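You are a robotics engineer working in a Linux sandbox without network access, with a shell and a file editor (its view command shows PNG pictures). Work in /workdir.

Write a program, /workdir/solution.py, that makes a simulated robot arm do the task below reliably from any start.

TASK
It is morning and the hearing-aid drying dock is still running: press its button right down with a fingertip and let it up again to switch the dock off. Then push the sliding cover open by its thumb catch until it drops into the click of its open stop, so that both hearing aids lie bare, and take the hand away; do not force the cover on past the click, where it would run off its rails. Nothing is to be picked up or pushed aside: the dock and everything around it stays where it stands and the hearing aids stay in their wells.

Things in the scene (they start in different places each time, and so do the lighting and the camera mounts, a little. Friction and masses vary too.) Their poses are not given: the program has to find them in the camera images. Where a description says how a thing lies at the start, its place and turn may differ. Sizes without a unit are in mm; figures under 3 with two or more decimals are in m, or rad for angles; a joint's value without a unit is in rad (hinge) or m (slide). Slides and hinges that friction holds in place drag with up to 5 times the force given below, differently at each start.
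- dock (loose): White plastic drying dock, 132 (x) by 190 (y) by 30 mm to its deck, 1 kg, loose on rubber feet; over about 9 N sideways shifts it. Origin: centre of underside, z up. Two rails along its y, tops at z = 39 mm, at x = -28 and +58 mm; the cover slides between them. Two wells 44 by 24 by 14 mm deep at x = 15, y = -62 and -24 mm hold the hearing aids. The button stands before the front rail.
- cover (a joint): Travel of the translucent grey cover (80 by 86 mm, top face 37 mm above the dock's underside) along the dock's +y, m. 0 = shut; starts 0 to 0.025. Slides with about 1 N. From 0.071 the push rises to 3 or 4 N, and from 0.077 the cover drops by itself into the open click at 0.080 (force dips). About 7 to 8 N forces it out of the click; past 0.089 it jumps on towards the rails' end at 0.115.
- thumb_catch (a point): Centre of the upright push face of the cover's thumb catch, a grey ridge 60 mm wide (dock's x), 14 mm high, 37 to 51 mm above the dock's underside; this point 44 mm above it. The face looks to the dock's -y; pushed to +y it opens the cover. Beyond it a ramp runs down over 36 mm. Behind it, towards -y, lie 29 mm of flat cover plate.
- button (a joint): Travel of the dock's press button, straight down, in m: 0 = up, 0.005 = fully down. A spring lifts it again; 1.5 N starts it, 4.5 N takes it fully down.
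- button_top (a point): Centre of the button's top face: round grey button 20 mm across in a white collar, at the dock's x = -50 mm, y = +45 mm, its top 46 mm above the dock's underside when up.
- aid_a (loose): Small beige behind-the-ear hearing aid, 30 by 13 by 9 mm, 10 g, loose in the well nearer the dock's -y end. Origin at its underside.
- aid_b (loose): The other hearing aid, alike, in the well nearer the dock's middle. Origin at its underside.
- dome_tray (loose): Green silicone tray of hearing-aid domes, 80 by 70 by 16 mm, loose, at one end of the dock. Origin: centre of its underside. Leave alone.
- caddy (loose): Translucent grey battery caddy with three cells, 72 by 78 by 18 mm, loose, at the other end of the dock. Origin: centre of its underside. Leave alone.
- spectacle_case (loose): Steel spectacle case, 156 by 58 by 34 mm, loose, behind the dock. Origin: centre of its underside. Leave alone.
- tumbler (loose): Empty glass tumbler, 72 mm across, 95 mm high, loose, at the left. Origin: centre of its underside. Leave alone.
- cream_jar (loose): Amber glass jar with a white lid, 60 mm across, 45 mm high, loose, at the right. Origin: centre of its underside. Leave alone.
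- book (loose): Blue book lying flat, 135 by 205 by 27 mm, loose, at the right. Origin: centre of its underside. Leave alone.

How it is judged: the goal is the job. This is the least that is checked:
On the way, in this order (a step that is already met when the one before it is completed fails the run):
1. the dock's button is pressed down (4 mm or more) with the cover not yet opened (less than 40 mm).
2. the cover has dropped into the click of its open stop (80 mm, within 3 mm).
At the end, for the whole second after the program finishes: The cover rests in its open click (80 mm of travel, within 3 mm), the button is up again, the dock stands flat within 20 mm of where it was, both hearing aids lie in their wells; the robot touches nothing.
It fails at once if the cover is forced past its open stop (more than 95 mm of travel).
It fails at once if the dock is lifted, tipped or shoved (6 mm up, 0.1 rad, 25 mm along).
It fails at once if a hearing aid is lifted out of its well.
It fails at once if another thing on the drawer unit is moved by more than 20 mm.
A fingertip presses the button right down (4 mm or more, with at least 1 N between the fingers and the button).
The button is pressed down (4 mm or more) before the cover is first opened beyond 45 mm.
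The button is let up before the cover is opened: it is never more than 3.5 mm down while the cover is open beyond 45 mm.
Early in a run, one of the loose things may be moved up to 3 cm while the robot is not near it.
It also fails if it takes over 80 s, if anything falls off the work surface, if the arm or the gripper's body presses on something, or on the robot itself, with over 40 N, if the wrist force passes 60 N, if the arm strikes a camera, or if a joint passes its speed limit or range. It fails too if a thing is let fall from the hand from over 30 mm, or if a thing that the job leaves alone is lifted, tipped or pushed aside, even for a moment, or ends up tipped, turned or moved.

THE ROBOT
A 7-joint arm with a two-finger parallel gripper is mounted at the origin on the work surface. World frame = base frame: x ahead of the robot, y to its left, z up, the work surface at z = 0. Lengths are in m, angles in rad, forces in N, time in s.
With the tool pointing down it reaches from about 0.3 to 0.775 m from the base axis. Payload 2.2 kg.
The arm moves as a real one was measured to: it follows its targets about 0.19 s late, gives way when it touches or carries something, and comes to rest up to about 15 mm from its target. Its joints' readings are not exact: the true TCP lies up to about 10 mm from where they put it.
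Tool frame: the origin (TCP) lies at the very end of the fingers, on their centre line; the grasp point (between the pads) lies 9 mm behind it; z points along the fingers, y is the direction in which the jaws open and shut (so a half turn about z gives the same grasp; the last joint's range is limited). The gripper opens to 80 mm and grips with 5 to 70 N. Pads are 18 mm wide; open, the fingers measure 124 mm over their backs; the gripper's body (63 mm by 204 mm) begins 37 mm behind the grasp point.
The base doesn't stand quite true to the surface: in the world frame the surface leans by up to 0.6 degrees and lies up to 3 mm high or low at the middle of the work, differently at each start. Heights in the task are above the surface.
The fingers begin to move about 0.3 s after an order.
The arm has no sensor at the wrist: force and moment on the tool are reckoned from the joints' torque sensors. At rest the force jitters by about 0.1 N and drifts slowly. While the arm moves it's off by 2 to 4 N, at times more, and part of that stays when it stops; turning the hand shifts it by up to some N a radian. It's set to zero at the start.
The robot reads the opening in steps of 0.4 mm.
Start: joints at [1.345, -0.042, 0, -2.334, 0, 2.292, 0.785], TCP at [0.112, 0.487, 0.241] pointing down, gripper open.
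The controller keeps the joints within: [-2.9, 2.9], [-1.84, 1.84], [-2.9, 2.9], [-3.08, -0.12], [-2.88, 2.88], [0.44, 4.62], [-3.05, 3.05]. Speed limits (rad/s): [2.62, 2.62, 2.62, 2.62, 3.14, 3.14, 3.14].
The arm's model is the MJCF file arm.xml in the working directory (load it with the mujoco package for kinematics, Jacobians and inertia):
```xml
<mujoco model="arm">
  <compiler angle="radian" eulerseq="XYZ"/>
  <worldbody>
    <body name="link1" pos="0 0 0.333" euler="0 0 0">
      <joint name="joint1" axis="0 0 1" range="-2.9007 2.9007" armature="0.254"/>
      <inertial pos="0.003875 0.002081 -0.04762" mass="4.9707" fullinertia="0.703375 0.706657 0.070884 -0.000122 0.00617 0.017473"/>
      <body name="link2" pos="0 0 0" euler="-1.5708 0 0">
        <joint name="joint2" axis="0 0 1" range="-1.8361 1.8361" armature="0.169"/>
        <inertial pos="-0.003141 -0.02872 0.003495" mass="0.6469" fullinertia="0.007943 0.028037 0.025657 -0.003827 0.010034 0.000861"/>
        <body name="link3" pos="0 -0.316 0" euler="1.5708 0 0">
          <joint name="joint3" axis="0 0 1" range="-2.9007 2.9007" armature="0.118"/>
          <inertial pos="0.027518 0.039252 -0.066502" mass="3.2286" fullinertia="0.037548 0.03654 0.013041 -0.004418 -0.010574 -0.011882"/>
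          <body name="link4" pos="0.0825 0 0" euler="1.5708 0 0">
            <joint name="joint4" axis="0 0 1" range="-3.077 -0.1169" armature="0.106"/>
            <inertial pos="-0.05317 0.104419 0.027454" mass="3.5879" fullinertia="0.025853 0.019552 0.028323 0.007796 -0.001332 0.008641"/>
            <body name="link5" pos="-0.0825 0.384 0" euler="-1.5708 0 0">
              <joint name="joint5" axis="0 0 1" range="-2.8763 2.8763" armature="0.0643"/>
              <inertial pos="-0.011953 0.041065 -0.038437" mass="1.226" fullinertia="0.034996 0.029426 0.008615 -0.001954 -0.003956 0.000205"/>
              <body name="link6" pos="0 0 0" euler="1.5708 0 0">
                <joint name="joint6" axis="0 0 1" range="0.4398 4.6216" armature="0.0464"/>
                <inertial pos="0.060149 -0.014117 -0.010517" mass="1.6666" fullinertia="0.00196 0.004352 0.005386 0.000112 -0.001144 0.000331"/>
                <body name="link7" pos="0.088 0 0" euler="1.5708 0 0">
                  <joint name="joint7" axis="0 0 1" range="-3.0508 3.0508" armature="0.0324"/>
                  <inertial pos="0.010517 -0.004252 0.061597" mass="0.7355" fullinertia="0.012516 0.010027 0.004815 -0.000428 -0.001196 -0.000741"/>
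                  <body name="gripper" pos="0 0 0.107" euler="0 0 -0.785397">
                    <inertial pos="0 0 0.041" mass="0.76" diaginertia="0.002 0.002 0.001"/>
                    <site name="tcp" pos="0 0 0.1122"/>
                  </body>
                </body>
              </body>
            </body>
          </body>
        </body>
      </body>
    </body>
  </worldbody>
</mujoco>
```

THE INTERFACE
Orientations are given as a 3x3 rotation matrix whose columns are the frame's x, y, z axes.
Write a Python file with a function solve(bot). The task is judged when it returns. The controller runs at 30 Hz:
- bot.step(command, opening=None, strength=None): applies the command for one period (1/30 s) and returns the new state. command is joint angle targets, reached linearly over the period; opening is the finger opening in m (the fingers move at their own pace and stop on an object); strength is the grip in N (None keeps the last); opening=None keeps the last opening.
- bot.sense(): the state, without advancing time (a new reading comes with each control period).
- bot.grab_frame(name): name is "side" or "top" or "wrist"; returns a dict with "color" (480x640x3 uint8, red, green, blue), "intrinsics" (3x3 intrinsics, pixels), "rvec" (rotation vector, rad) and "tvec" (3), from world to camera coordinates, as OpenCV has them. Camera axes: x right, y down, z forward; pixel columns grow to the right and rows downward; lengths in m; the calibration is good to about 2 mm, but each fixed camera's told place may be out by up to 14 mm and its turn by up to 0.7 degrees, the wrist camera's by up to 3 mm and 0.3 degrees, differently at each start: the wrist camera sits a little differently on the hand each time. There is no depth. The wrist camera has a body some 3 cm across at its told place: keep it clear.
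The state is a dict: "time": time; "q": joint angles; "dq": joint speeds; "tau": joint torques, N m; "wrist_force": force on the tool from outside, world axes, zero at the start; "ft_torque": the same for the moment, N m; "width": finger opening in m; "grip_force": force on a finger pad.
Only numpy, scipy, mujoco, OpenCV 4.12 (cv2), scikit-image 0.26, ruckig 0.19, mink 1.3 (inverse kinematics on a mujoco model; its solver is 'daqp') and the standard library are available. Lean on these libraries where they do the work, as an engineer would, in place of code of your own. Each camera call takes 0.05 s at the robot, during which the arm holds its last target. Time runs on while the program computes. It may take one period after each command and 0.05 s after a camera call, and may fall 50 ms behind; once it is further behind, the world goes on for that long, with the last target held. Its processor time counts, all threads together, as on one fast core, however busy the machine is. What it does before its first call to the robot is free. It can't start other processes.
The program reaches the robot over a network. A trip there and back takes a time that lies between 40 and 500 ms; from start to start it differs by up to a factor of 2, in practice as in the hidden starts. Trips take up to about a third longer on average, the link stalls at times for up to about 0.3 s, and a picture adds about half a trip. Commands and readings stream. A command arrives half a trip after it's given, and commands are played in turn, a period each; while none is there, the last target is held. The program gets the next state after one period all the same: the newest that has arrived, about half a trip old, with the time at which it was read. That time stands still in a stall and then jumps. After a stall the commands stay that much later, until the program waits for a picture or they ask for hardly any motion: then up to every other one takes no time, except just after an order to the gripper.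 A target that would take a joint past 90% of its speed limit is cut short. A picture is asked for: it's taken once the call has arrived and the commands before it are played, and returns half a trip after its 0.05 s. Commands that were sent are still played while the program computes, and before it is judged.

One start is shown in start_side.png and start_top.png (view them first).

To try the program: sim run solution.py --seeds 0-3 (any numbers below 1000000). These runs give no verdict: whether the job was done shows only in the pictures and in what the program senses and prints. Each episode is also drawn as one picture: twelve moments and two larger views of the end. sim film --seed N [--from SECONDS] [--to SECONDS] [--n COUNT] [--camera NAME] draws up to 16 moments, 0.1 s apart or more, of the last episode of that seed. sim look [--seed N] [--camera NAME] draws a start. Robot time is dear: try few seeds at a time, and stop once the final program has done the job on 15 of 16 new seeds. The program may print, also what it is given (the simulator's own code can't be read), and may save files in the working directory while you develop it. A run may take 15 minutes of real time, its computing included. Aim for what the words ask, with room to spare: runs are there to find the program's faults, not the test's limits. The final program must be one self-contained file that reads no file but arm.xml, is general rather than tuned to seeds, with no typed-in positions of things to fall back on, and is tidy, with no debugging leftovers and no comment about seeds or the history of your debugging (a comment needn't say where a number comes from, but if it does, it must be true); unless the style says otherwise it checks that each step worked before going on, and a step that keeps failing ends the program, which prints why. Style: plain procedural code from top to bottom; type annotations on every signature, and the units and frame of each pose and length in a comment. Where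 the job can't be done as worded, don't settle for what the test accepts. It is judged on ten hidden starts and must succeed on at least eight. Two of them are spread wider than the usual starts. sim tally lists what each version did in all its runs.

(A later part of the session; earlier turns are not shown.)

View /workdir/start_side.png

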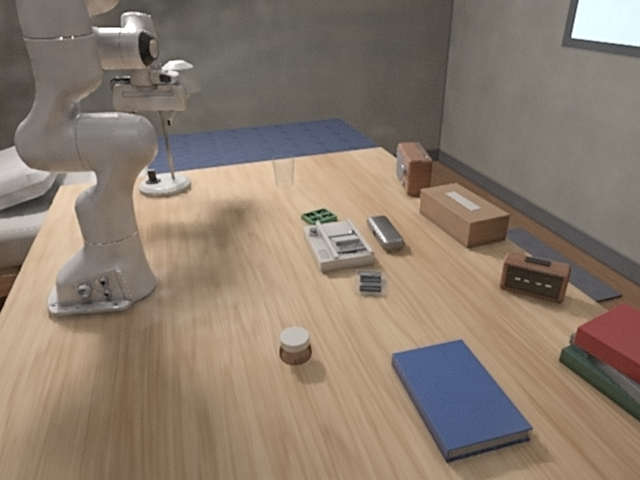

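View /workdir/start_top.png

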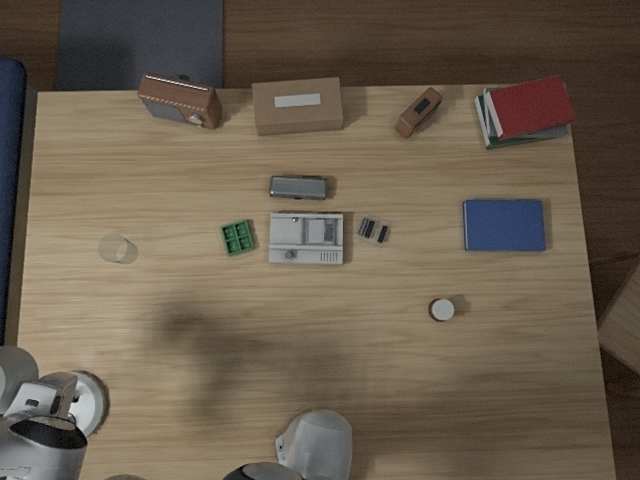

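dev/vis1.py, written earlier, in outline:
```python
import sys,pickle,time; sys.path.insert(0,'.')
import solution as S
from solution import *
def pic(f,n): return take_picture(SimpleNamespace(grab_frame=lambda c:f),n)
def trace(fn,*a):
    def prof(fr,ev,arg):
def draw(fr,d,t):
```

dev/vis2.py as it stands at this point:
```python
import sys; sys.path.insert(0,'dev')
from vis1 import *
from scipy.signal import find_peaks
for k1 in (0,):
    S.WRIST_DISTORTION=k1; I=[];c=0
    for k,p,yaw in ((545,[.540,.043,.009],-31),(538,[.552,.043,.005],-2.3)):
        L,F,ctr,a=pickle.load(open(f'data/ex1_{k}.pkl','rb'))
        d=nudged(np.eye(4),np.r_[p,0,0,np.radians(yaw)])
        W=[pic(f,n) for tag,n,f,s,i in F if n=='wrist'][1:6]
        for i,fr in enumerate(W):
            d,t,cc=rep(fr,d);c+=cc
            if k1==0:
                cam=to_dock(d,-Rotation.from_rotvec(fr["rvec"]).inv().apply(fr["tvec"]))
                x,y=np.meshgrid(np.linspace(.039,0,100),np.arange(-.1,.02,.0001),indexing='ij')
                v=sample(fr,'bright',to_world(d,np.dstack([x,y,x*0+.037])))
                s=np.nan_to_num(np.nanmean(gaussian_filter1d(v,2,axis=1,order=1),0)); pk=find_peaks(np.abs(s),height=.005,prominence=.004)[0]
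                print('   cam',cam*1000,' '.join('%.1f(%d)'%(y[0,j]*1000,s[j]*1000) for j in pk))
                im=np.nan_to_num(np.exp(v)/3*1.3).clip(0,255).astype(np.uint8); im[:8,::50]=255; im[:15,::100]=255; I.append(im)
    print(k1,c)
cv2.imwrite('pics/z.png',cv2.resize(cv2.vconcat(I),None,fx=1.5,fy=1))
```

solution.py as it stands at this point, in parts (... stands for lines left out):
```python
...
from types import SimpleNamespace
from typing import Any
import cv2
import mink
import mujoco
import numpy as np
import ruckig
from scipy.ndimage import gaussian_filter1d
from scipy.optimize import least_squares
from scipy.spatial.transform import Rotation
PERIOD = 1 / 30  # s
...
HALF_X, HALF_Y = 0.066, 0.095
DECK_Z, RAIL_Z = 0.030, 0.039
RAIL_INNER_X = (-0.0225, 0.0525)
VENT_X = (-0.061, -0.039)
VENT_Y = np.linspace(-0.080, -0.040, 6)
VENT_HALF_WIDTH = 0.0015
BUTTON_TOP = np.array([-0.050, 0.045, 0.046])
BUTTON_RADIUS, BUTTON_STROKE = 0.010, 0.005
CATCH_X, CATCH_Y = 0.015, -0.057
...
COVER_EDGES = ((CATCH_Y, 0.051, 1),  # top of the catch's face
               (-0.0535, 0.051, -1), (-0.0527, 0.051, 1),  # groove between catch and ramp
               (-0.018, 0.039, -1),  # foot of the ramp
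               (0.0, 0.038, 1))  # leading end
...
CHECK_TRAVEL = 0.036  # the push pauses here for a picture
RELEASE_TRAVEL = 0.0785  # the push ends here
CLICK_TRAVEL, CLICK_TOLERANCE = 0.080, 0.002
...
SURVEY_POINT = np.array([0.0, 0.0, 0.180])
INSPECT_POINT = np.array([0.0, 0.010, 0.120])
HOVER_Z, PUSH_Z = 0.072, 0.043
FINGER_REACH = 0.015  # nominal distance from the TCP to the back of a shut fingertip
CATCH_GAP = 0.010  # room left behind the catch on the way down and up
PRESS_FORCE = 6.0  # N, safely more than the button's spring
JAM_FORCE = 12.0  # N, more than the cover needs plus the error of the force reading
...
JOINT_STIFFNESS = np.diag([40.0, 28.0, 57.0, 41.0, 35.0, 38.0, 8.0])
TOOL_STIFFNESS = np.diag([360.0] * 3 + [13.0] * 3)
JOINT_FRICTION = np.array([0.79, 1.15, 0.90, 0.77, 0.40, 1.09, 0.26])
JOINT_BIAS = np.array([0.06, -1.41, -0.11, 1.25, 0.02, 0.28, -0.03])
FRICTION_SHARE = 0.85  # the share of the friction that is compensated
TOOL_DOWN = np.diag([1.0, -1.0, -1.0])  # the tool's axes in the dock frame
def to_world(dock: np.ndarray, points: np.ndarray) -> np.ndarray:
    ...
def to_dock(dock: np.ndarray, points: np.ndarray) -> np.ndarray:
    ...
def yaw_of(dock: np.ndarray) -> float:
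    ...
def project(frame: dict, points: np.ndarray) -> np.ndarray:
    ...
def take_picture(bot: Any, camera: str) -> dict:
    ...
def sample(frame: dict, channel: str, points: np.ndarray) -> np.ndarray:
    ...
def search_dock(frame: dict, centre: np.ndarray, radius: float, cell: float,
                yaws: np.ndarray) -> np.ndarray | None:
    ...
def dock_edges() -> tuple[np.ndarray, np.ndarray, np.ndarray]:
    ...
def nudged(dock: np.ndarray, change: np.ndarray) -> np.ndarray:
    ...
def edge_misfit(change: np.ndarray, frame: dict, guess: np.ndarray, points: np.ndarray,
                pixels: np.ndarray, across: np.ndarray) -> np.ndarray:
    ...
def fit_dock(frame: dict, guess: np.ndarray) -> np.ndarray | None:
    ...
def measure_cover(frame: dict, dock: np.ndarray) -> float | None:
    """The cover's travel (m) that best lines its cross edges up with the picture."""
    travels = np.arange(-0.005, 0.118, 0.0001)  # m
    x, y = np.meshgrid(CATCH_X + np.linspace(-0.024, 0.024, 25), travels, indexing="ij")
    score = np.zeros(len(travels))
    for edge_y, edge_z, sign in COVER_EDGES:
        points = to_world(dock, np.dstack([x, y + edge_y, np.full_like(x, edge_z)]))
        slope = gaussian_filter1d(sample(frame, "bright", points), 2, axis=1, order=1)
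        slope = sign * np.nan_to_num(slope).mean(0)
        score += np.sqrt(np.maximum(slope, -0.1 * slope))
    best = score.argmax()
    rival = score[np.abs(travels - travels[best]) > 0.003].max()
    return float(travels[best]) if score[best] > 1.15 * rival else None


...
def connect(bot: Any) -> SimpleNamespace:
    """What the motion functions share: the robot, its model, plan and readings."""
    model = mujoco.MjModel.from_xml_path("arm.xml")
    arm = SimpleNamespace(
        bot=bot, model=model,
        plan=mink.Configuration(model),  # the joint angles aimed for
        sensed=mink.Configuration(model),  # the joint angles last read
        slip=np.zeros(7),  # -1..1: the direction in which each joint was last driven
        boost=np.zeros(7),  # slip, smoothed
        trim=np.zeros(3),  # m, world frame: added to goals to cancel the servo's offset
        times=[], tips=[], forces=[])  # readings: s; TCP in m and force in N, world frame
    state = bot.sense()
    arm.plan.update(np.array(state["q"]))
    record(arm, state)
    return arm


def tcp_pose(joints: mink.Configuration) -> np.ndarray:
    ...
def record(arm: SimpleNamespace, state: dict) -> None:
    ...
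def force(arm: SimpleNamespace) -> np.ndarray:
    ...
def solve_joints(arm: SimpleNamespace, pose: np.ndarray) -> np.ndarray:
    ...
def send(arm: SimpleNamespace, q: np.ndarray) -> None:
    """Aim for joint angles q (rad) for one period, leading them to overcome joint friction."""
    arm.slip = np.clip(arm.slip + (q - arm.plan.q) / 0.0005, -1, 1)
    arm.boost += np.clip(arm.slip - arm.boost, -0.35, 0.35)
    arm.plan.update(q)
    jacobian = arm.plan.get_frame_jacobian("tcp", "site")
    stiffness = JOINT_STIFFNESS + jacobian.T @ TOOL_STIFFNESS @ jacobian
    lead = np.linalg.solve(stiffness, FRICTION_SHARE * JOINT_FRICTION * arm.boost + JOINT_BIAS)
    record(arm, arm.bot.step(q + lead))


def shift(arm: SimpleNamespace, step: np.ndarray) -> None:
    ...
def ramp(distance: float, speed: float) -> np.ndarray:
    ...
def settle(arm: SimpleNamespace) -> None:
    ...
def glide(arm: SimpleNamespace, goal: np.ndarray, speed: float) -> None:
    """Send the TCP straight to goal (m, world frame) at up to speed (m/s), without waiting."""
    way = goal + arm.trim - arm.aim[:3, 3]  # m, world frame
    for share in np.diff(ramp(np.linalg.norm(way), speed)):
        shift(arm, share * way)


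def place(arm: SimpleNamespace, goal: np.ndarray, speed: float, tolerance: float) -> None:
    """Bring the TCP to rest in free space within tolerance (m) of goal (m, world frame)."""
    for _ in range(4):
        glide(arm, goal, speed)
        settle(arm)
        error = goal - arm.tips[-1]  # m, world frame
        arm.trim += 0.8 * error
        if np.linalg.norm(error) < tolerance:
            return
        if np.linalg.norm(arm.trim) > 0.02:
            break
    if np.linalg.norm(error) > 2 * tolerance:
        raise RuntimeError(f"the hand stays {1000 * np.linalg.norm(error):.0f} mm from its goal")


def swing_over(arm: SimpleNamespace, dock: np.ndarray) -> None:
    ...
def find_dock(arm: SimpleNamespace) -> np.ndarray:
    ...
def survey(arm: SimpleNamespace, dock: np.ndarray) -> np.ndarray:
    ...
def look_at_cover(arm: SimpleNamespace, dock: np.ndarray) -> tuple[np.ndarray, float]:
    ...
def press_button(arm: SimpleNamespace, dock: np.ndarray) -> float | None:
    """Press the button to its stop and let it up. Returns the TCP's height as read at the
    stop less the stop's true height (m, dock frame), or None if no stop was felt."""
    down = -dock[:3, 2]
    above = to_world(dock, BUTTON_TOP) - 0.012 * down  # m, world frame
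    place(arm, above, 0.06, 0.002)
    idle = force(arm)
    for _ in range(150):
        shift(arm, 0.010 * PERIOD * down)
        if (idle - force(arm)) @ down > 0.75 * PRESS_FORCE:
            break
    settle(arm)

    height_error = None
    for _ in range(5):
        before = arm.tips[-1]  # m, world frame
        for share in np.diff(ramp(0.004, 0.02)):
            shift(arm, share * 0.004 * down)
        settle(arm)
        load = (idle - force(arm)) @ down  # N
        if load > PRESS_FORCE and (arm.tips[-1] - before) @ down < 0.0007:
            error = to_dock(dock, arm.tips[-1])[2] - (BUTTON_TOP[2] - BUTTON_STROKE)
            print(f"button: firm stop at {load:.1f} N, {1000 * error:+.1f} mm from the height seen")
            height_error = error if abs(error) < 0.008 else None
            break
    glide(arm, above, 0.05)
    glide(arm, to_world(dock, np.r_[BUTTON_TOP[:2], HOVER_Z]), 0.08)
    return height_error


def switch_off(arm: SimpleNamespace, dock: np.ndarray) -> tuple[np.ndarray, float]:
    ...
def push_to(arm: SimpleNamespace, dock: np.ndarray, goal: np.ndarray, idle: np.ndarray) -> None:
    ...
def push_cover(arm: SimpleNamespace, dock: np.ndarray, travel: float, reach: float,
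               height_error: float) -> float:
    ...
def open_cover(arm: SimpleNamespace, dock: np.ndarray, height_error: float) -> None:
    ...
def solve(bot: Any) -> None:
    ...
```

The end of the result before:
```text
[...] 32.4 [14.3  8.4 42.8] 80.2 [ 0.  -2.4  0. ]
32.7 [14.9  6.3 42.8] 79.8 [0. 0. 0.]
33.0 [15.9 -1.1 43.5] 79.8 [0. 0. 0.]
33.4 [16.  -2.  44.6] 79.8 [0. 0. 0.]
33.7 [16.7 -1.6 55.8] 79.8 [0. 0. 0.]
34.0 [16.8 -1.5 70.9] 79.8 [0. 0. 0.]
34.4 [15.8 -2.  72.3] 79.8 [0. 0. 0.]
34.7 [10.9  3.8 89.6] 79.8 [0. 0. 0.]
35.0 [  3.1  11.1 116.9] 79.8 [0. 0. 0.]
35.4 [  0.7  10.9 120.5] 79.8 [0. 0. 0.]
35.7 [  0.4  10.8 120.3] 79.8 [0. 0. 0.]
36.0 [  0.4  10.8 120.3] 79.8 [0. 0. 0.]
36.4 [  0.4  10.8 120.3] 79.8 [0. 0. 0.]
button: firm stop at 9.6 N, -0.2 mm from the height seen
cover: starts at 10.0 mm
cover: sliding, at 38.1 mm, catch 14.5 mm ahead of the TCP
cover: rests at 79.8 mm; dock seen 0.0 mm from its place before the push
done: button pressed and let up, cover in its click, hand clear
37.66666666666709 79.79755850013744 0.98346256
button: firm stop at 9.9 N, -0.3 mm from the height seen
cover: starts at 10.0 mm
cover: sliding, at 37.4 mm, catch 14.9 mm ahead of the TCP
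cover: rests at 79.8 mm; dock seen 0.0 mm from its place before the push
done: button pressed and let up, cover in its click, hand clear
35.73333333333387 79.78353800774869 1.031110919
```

```bash
cd /workdir; python - <<'EOF'
s=open('solution.py').read()
a=s.index('    for _ in range(150):'); b=s.index('    glide(arm, above, 0.05)')
s=s[:a]+'''    glide(arm, to_world(dock, BUTTON_TOP) + BUTTON_STROKE * down, 0.02)
    lean(arm, PRESS_FORCE * down)
    settle(arm)

    height_error = None
    for extra in (2.0, 4.0, 6.0, 8.0):  # N
        before = arm.tips[-1]  # m, world frame
        lean(arm, (PRESS_FORCE + extra) * down)
        settle(arm)
        felt = (idle - force(arm)) @ down  # N
        if felt > PRESS_FORCE and (arm.tips[-1] - before) @ down < 0.0006:
            error = to_dock(dock, arm.tips[-1])[2] - (BUTTON_TOP[2] - BUTTON_STROKE)  # m
            print(f"button: firm stop at {felt:.1f} N, {1000 * error:+.1f} mm from the height seen")
            height_error = error if abs(error) < 0.008 else None
            break
    lean(arm, np.zeros(3))
'''+s[b+len('    glide(arm, above, 0.05)\n'):]
s=s.replace('''        times=[], tips''','''        load=np.zeros(3),  # N, world axes: the force that the tool is to exert
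        times=[], tips''')
s=s.replace('''    lead = np.linalg.solve(stiffness, FRICTION_SHARE * JOINT_FRICTION * arm.boost + JOINT_BIAS)
    record(arm, arm.bot.step(q + lead))
''','''    torque = FRICTION_SHARE * JOINT_FRICTION * arm.boost + JOINT_BIAS
    torque += jacobian[:3].T @ (arm.load @ tcp_pose(arm.plan)[:3, :3])
    record(arm, arm.bot.step(q + np.linalg.solve(stiffness, torque)))
''').replace('get_frame_jacobian("tcp", "site")','get_frame_jacobian("tcp", "site")  # tool axes')
s=s.replace('''def place(''','''def lean(arm: SimpleNamespace, load: np.ndarray) -> None:
    """Change the force that the tool exerts gradually to load (N, world axes)."""
    periods = 2 + int(np.linalg.norm(load - arm.load) / 0.3)
    for value in np.linspace(arm.load, load, periods):
        arm.load = value
        send(arm, arm.plan.q)


def place(''')
s=s.replace("1.15 * rival","1.25 * rival")
open('solution.py','w').write(s)
EOF
cat > dev/tail.py <<'EOF'

_solve=solve
def solve(bot):
    import pickle,sys
    L=[];F=[]
    def step(q,**k):
        s=bot.step(q,**k); f=sys._getframe(1); names=[]
        while f and len(names)<5: names.append(f.f_code.co_name); f=f.f_back
        L.append((np.array(q),s,names)); return s
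    def grab(n):
        f=bot.grab_frame(n); c=sys._getframe(2); F.append((c.f_code.co_name,n,f,bot.sense(),len(L),c.f_locals.get('dock'))); return f
    try: _solve(SimpleNamespace(step=step,grab_frame=grab,sense=bot.sense))
    finally:
        n='data/r_%05d.pkl'%(int(F[0][2]['color'].sum())%100000); pickle.dump((L,F),open(n,'wb')); print(n)
EOF
cat > dev/show.py <<'EOF'
import sys; sys.path.insert(0,'dev')
from vis1 import *
C=mink.Configuration(mujoco.MjModel.from_xml_path('arm.xml')); rows=[]
ev=int(sys.argv[1])
for fn in sys.argv[2:]:
    L,F=pickle.load(open(fn,'rb')); I=[]; ds=[]; print(fn)
    for tag,n,f,s,i,d in F:
        if n!='wrist': continue
        fr=pic(f,n)
        if tag=='survey':
            d0=d; d,l=trace(search_dock,fr,d[:2,3],.07,.002,yaw_of(d)+np.radians(np.arange(-20,21,2))); print('  top',d0[:2,3]*1000,'rough',d[:2,3]*1000,'%.2f'%l['best'])
        d,t,c=rep(fr,d,'  '+tag[:6]); I.append(draw(fr,d,t)); ds.append((i,d))
    I=(I+[I[0]*0]*6)[:6]; rows+=[cv2.hconcat(I[:3]),cv2.hconcat(I[3:])]
    if ev:
        f0=np.array(L[ds[1][0]][1]['wrist_force'])
        for j in range(ds[1][0],len(L),ev):
            q,s,nm=L[j]; d=ds[1][1] if j<ds[2][0] else ds[2][1]; C.update(np.array(s['q'])); T=tcp_pose(C)
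            print('%.1f'%s['time'],np.round(to_dock(d,T[:3,3])*1000,1),np.round((np.mean([l[1]['wrist_force'] for l in L[j-3:j+4]],0)-f0)@d[:3,:3],1),nm[1:3])
cv2.imwrite('pics/z.png',cv2.vconcat(rows[:4]))
EOF
python dev/fake.py | sed -n '1,6p;22,45p'; cat solution.py dev/tail.py > dev/logged.py; sim run dev/logged.py --seeds 2-3; python dev/show.py 8 $(ls -tr data/r_*)
```

View /workdir/pics/z.png

```text
button: firm stop at 7.5 N, -0.2 mm from the height seen
cover: starts at 10.0 mm
cover: sliding, at 38.2 mm, catch 14.9 mm ahead of the TCP
cover: rests at 79.8 mm; dock seen 0.0 mm from its place before the push
done: button pressed and let up, cover in its click, hand clear
34.70000000000059 80.16742564248463 1.00822129
8.4 [-50.1  44.8  60.7] 10.0 [0. 0. 0.]
8.7 [-49.6  45.2  58.9] 10.0 [0. 0. 0.]
9.0 [-49.5  45.3  59. ] 10.0 [0. 0. 0.]
9.4 [-49.5  45.3  59. ] 10.0 [0. 0. 0.]
9.7 [-49.5  45.3  58.5] 10.0 [0. 0. 0.]
10.0 [-49.9  45.   53.4] 10.0 [0. 0. 0.]
10.4 [-50.1  44.8  46.5] 10.0 [0. 0. 0.]
10.7 [-49.1  45.7  45.3] 10.0 [0.  0.  1.9]
11.0 [-49.4  45.4  44.1] 10.0 [0.  0.  2.6]
11.4 [-50.2  44.8  41.4] 10.0 [0.  0.  4.3]
11.7 [-49.9  44.9  40.9] 10.0 [0.  0.  6.1]
12.0 [-49.9  45.   40.9] 10.0 [0.  0.  5.6]
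12.4 [-49.9  44.9  40.8] 10.0 [0.  0.  7.6]
12.7 [-49.9  44.9  40.8] 10.0 [0.  0.  7.6]
13.0 [-49.9  45.   40.9] 10.0 [0. 0. 7.]
13.4 [-49.7  45.1  41. ] 10.0 [0.  0.  4.5]
13.7 [-48.5  46.1  41.9] 10.0 [0.  0.  3.9]
14.0 [-47.5  47.   42.8] 10.0 [0.  0.  3.4]
14.4 [-48.3  46.3  49.7] 10.0 [0. 0. 0.]
14.7 [-48.2  46.4  66.2] 10.0 [0. 0. 0.]
15.0 [-48.8  45.9  72.3] 10.0 [0. 0. 0.]
15.4 [-45.   36.5  70.9] 10.0 [0. 0. 0.]
15.7 [-27.8   3.3  70.6] 10.0 [0. 0. 0.]
16.0 [-10.1 -33.   71. ] 10.0 [0. 0. 0.]
seed 2: ran (29.07 s)
  peaks (forces smoothed over 0.04 s; joint_speed as a share of its limit): {'wrist_N': 8.31, 'joint_speed': 0.27}
  printed:
    button: firm stop at 9.0 N, -1.7 mm from the height seen
    cover: starts at 9.9 mm
    gave up: the wrist camera cannot make out the cover
    data/r_85656.pkl
seed 3: ran (32.08 s, 0.05 s of it while the program computed)
  peaks (forces smoothed over 0.04 s; joint_speed as a share of its limit): {'wrist_N': 8.25, 'joint_speed': 0.28}
  printed:
    button: firm stop at 6.1 N, -2.9 mm from the height seen
    cover: starts at 4.9 mm
    gave up: the wrist camera cannot make out the cover
    data/r_68719.pkl
seed 2 drawn, picture: /workdir/pics/film_4_2.png
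seed 3 drawn, picture: /workdir/pics/film_4_3.png
2 run
data/r_85656.pkl
  top [ 484. -112.] rough [ 472. -120.] 0.80
  survey [ 473.2  -121.43    3.48] [ -0.17  -0.59 -55.71] n 238 match 0.92 med 0.45 cover 9.9 score 0.74 ratio 2.44
  switch [ 474.5  -119.26    3.55] [ -0.26  -0.05 -55.52] n 112 match 0.79 med 0.38 cover 62.0 score 0.37 ratio 1.18
  look_a [ 472.31 -118.99    2.28] [ -0.22  -0.35 -55.51] n 86 match 0.98 med 0.28 cover 9.9 score 0.93 ratio 2.03
  look_a [ 472.32 -118.76    2.05] [ -0.18  -0.4  -55.44] n 64 match 0.94 med 0.18 cover 38.4 score 0.57 ratio 1.01
  look_a [ 472.16 -118.78    1.83] [ -0.16  -0.41 -55.43] n 64 match 0.94 med 0.06 cover 78.4 score 0.57 ratio 1.06
  look_a [ 472.16 -118.79    1.8 ] [ -0.17  -0.44 -55.45] n 64 match 0.94 med 0.12 cover 78.4 score 0.57 ratio 1.08
7.8 [-49.9  41.6  70.6] [0.  0.  0.1] ['shift', 'glide']
8.1 [-49.9  41.6  70.6] [0.1 0.1 0. ] ['shift', 'glide']
8.3 [-49.9  41.6  70.5] [0.1 0.1 0.1] ['shift', 'glide']
8.6 [-50.   41.9  66.5] [ 1.7  1.  -0. ] ['shift', 'glide']
8.9 [-50.2  43.1  59.9] [ 1.7  1.7 -0.3] ['settle', 'place']
9.1 [-49.9  43.8  58.3] [ 1.5  1.6 -0.1] ['settle', 'place']
9.4 [-49.7  44.   58.5] [ 1.7  1.  -0.4] ['shift', 'glide']
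9.6 [-49.7  44.   58.5] [ 1.7  1.  -0.3] ['shift', 'glide']
9.9 [-49.7  44.   58.5] [ 1.7  0.9 -0.4] ['shift', 'glide']
10.1 [-49.7  44.   58. ] [ 1.9  1.3 -0.7] ['shift', 'glide']
10.4 [-50.   43.8  53.8] [ 1.6  1.1 -0.1] ['shift', 'glide']
10.7 [-50.2  44.   47.9] [1.5 2.3 0.2] ['shift', 'glide']
11.0 [-50.2  44.2  43.5] [2.1 0.5 1.5] ['lean', 'press_button']
11.2 [-50.2  44.2  43.4] [2.2 0.5 2.1] ['lean', 'press_button']
11.5 [-50.3  44.1  42.3] [2.  0.7 2.8] ['lean', 'press_button']
11.8 [-50.3  44.1  40.2] [2.2 1.8 4.4] ['settle', 'press_button']
12.0 [-50.3  44.2  39.3] [1.1 0.5 8.4] ['settle', 'press_button']
12.3 [-50.3  44.2  39.3] [1.1 0.5 8.2] ['lean', 'press_button']
12.5 [-50.3  44.2  39.3] [1.2 0.6 8.2] ['settle', 'press_button']
12.8 [-50.3  44.2  39.3] [1.2 0.5 8.8] ['settle', 'press_button']
13.1 [-50.3  44.2  39.3] [1.2 0.5 8.8] ['lean', 'press_button']
13.4 [-50.3  44.2  39.3] [1.2 0.5 8.8] ['lean', 'press_button']
13.7 [-50.3  44.2  39.3] [1.1 0.3 8.7] ['lean', 'press_button']
13.9 [-50.2  44.2  39.4] [ 0.7 -0.2  8.2] ['lean', 'press_button']
14.2 [-50.2  44.3  39.4] [ 0.4 -0.4  6.6] ['shift', 'glide']
14.4 [-50.1  44.4  39.6] [-0.1 -0.7  4.2] ['shift', 'glide']
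14.7 [-48.5  46.3  47. ] [ 0.8  1.1 -2. ] ['shift', 'glide']
15.0 [-47.1  48.1  59. ] [ 0.6  1.6 -2.2] ['shift', 'glide']
15.2 [-46.6  48.7  72.3] [ 1.2  1.7 -2. ] ['shift', 'glide']
15.5 [-47.6  47.6  74.5] [ 1.2  2.7 -0.8] ['shift', 'glide']
15.8 [-45.4  40.   72.6] [ 0.4  3.1 -0.9] ['shift', 'glide']
16.0 [-33.7  18.8  72. ] [ 0.5  2.6 -0.8] ['shift', 'glide']
16.3 [-17.2 -13.9  72.4] [ 0.8  2.8 -1.2] ['shift', 'glide']
16.6 [ -4.1 -41.8  72.9] [ 1.   2.7 -1.1] ['shift', 'glide']
16.8 [  1.5 -54.2  73.3] [ 1.5  1.5 -1.4] ['settle', 'place']
17.1 [  1.9 -56.2  73.5] [ 1.3  2.3 -1.5] ['settle', 'place']
17.8 [  3.8 -54.5  74.8] [ 1.3  2.2 -2. ] ['shift', 'glide']
18.0 [  3.7 -54.6  74.8] [ 1.2  2.2 -1.7] ['shift', 'glide']
18.3 [  4.  -56.4  72.2] [0.3 2.7 0. ] ['shift', 'glide']
18.6 [  8.5 -64.5  64.4] [ 0.8  2.5 -0.5] ['shift', 'glide']
18.9 [ 12.5 -72.6  56.6] [ 0.4  2.9 -0.3] ['settle', 'place']
19.0 [ 12.8 -72.8  56.1] [-0.3  2.7 -0.4] ['settle', 'place']
19.4 [ 13.2 -72.5  56.3] [-0.3  2.6 -0.6] ['shift', 'glide']
19.7 [ 13.2 -72.5  56.3] [-0.4  2.4 -0.7] ['shift', 'glide']
19.9 [ 13.3 -72.5  56.2] [-0.3  2.6 -1. ] ['shift', 'glide']
20.2 [ 13.2 -72.5  52.8] [ 0.7  1.4 -0.6] ['shift', 'glide']
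20.4 [ 13.4 -72.4  45.1] [ 1.6  1.6 -0. ] ['settle', 'place']
20.7 [ 14.  -72.   41.1] [ 1.2  1.5 -0.2] ['settle', 'place']
21.0 [ 14.4 -71.7  41.3] [ 0.8  1.4 -0.3] ['settle', 'place']
21.2 [ 14.4 -71.7  41.3] [ 0.7  1.5 -0.4] ['shift', 'push_to']
21.5 [ 15.2 -71.   41.8] [ 0.7  1.2 -0.6] ['shift', 'push_to']
21.8 [ 15.7 -63.5  42.8] [ 2.1 -0.9 -0.8] ['shift', 'push_to']
22.1 [ 15.6 -61.5  42.8] [ 3.  -3.7 -0.1] ['shift', 'push_to']
22.3 [ 15.6 -58.6  42.8] [ 2.  -3.5  0.4] ['shift', 'push_to']
22.6 [ 15.7 -53.7  42.9] [ 2.3 -4.3  0.1] ['shift', 'push_to']
22.9 [ 15.7 -49.1  42.9] [ 1.5 -3.5  1.4] ['shift', 'push_to']
23.1 [ 15.8 -45.9  43. ] [ 1.3 -4.   2.1] ['shift', 'push_to']
23.4 [ 15.8 -43.9  43. ] [ 0.9 -4.1  2.1] ['shift', 'push_to']
23.7 [ 15.8 -42.7  43. ] [ 1.1 -4.2  2.3] ['shift', 'push_to']
23.9 [ 15.8 -41.9  43. ] [ 1.4 -3.9  3.2] ['shift', 'push_to']
24.2 [ 15.8 -40.5  43. ] [ 1.5 -2.8  3.2] ['shift', 'push_to']
24.4 [ 15.8 -39.5  43. ] [ 2.1 -3.3  2.7] ['shift', 'push_to']
24.7 [ 15.8 -38.2  43. ] [ 2.4 -3.9  3. ] ['shift', 'push_to']
25.0 [ 15.8 -37.1  43. ] [ 2.7 -3.7  3. ] ['shift', 'push_to']
25.3 [ 15.9 -35.9  43. ] [ 2.1 -3.3  1.9] ['shift', 'push_to']
25.5 [ 15.9 -35.   43. ] [ 1.6 -4.1  2.8] ['settle', 'push_cover']
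25.8 [ 15.9 -34.   43. ] [ 2.1 -3.7  2.7] ['settle', 'push_cover']
26.0 [ 15.8 -34.   42.4] [ 2.6 -2.7  2.9] ['settle', 'push_cover']
26.3 [ 15.6 -34.   41.7] [ 2.8 -3.4  2.5] ['settle', 'push_cover']
data/r_68719.pkl
  top [504. -24.] rough [506. -22.] 0.75
  survey [507.45 -22.11   3.68] [-0.87 -0.81 28.19] n 238 match 0.96 med 0.46 cover 4.5 score 0.79 ratio 2.35
  switch [507.67 -18.94   3.47] [-0.86 -0.52 28.45] n 111 match 0.88 med 0.32 cover 4.8 score 0.34 ratio 1.05
  look_a [506.59 -22.39   1.99] [-0.98 -0.5  28.42] n 86 match 0.97 med 0.28 cover 4.9 score 0.98 ratio 2.19
  look_a [506.76 -23.4    0.3 ] [-0.97 -0.81 28.62] n 64 match 1.00 med 0.36 cover 81.5 score 0.51 ratio 1.06
  look_a [506.75 -23.47   0.22] [-0.96 -0.8  28.62] n 64 match 1.00 med 0.25 cover 81.6 score 0.52 ratio 1.06
  look_a [506.75 -23.4    0.33] [-0.95 -0.77 28.62] n 64 match 1.00 med 0.30 cover 81.5 score 0.51 ratio 1.05
8.3 [-52.   41.2  71.8] [-0.  0.  0.] ['shift', 'glide']
8.6 [-52.   41.2  71.8] [ 0.   0.1 -0.1] ['shift', 'glide']
8.8 [-52.   41.2  71.8] [ 0.1  0.1 -0.1] ['shift', 'glide']
9.1 [-51.8  41.3  71.5] [-0.2  0.3  0.3] ['shift', 'glide']
9.4 [-51.5  43.6  64.9] [0.1 0.2 0.6] ['settle', 'place']
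9.7 [-51.5  45.4  59.2] [0.3 0.5 0.5] ['settle', 'place']
9.9 [-50.9  45.2  58.3] [-0.1  0.4  1.1] ['settle', 'place']
10.2 [-50.7  45.1  58.4] [-0.   0.8  1. ] ['shift', 'glide']
10.5 [-50.7  45.1  58.4] [-0.2  0.8  0.9] ['shift', 'glide']
10.8 [-50.7  45.1  58.4] [-0.1  0.8  0.9] ['shift', 'glide']
11.0 [-50.7  45.1  58.1] [0.1 0.7 0.7] ['shift', 'glide']
11.3 [-51.   45.3  54.6] [-0.1  0.5  0.3] ['shift', 'glide']
11.5 [-51.   45.3  50.5] [-0.3  1.1  0.1] ['shift', 'glide']
11.8 [-50.8  45.2  44.5] [-0.4  0.7  0.4] ['lean', 'press_button']
12.1 [-50.7  45.2  42.6] [0.  1.3 1.9] ['lean', 'press_button']
12.3 [-50.8  45.2  42.4] [0.3 0.7 2.3] ['settle', 'press_button']
12.6 [-50.8  45.3  40.5] [0.4 1.1 2.9] ['settle', 'press_button']
12.9 [-50.8  45.3  38.8] [-0.3  1.4  4.5] ['settle', 'press_button']
13.1 [-50.8  45.3  38.4] [-0.2  1.3  4.1] ['settle', 'press_button']
13.4 [-50.8  45.3  38.4] [-0.2  1.4  4.1] ['lean', 'press_button']
13.6 [-50.8  45.3  38.4] [-0.1  1.4  4.1] ['settle', 'press_button']
14.0 [-50.8  45.3  38.2] [-0.4  1.8  6.1] ['settle', 'press_button']
14.2 [-50.8  45.3  38.2] [-0.5  2.   6.4] ['lean', 'press_button']
14.5 [-50.8  45.3  38.2] [-0.5  2.   6.4] ['settle', 'press_button']
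14.8 [-50.8  45.3  38.1] [-0.5  2.1  7.3] ['settle', 'press_button']
14.9 [-50.9  45.3  38.1] [-0.5  2.   8.1] ['lean', 'press_button']
15.3 [-50.9  45.3  38.1] [-0.5  2.   8.1] ['lean', 'press_button']
15.6 [-50.9  45.3  38.1] [-0.7  2.   8.1] ['lean', 'press_button']
15.8 [-50.8  45.3  38.1] [-1.1  2.2  8.1] ['lean', 'press_button']
16.1 [-50.8  45.3  38.2] [-1.9  2.5  7.9] ['shift', 'glide']
16.4 [-50.7  45.2  38.2] [-2.6  2.7  6.9] ['shift', 'glide']
16.6 [-50.6  45.2  38.3] [-2.8  2.9  4.9] ['shift', 'glide']
16.9 [-49.8  44.8  41.4] [-2.5  2.4  1.1] ['shift', 'glide']
17.1 [-46.9  43.1  52.4] [ 0.5  0.9 -1.6] ['shift', 'glide']
17.4 [-45.7  42.4  67.1] [-0.3  1.  -1.5] ['shift', 'glide']
17.6 [-46.1  42.7  73.7] [ 0.5  0.4 -1.7] ['shift', 'glide']
18.0 [-46.7  41.7  74.2] [ 0.2  1.3 -1. ] ['shift', 'glide']
18.2 [-39.2  24.4  75.2] [ 0.   1.4 -0.6] ['shift', 'glide']
18.5 [-26.4  -4.6  76.1] [-0.3  1.4 -0.9] ['shift', 'glide']
18.8 [-12.9 -32.9  75.5] [-0.1  1.9 -0.7] ['settle', 'place']
19.0 [ -4.5 -49.9  74.6] [-0.4  1.4 -0.5] ['settle', 'place']
19.3 [  0.1 -57.4  72.6] [-1.2  1.2  0.5] ['settle', 'place']
20.2 [  3.  -55.2  73.7] [-1.1  1.3  1.1] ['shift', 'glide']
20.4 [  3.  -55.2  73.7] [-1.   1.4  0.9] ['shift', 'glide']
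20.8 [  3.  -55.2  73.8] [-1.1  1.3  0.8] ['shift', 'glide']
21.0 [  3.8 -55.9  73.5] [-0.6  1.6  0.2] ['shift', 'glide']
21.2 [  7.2 -61.8  69.3] [-0.6  1.5  0.9] ['settle', 'place']
21.5 [ 11.7 -71.7  60.7] [-0.4  1.2  0. ] ['settle', 'place']
21.8 [ 14.8 -76.4  56. ] [0.1 1.4 1.1] ['settle', 'place']
22.1 [ 15.3 -76.8  56.2] [0.1 1.6 0.6] ['settle', 'place']
22.3 [ 15.3 -76.8  56.2] [0.  1.5 0.7] ['shift', 'glide']
22.6 [ 15.3 -76.8  56.2] [0.  1.5 0.8] ['shift', 'glide']
22.9 [ 15.3 -76.8  56.1] [0.4 1.3 1. ] ['shift', 'glide']
23.2 [ 14.3 -76.   53.1] [1.1 0.8 0.6] ['shift', 'glide']
23.4 [ 13.6 -75.4  46.8] [0.1 0.1 0.1] ['settle', 'place']
23.7 [ 13.5 -75.4  40.9] [0.5 1.1 0.5] ['settle', 'place']
24.0 [ 14.  -75.8  39.6] [-0.3  1.5  1.4] ['settle', 'place']
24.2 [ 14.1 -75.9  39.8] [-0.2  1.5  1. ] ['shift', 'push_to']
24.5 [ 14.1 -75.9  39.8] [-0.2  1.5  1.1] ['shift', 'push_to']
24.7 [ 14.2 -76.   39.8] [-0.3  1.4  0.8] ['shift', 'push_to']
25.0 [ 15.9 -73.7  39.8] [-0.1  0.9  0.1] ['shift', 'push_to']
25.3 [ 17.4 -67.2  39.4] [ 0.1 -2.1 -1.3] ['shift', 'push_to']
25.5 [ 17.3 -66.   39.5] [ 0.3 -3.3 -1.5] ['shift', 'push_to']
25.8 [ 17.5 -58.6  39.6] [ 0.3 -3.5 -0.7] ['shift', 'push_to']
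26.1 [ 17.6 -52.3  39.6] [ 1.1 -2.7 -2. ] ['shift', 'push_to']
26.3 [ 17.6 -46.6  39.7] [ 0.8 -2.5 -1.8] ['shift', 'push_to']
26.6 [ 17.7 -42.2  39.8] [ 1.7 -3.1 -1.6] ['shift', 'push_to']
26.9 [ 17.6 -39.4  39.9] [ 1.6 -3.8 -1.8] ['shift', 'push_to']
27.2 [ 17.4 -38.2  40.2] [ 1.9 -3.8 -2. ] ['shift', 'push_to']
27.4 [ 17.2 -37.3  40.4] [ 1.2 -3.5 -2.6] ['shift', 'push_to']
27.7 [ 17.  -36.2  40.5] [ 1.4 -3.7 -3.1] ['shift', 'push_to']
27.9 [ 16.8 -35.2  40.6] [ 1.1 -4.4 -2.1] ['settle', 'push_cover']
28.2 [ 16.6 -34.2  40.8] [ 1.6 -3.9 -2.1] ['settle', 'push_cover']
28.5 [ 16.4 -33.4  40.9] [ 2.6 -3.6 -2.3] ['settle', 'push_cover']
```

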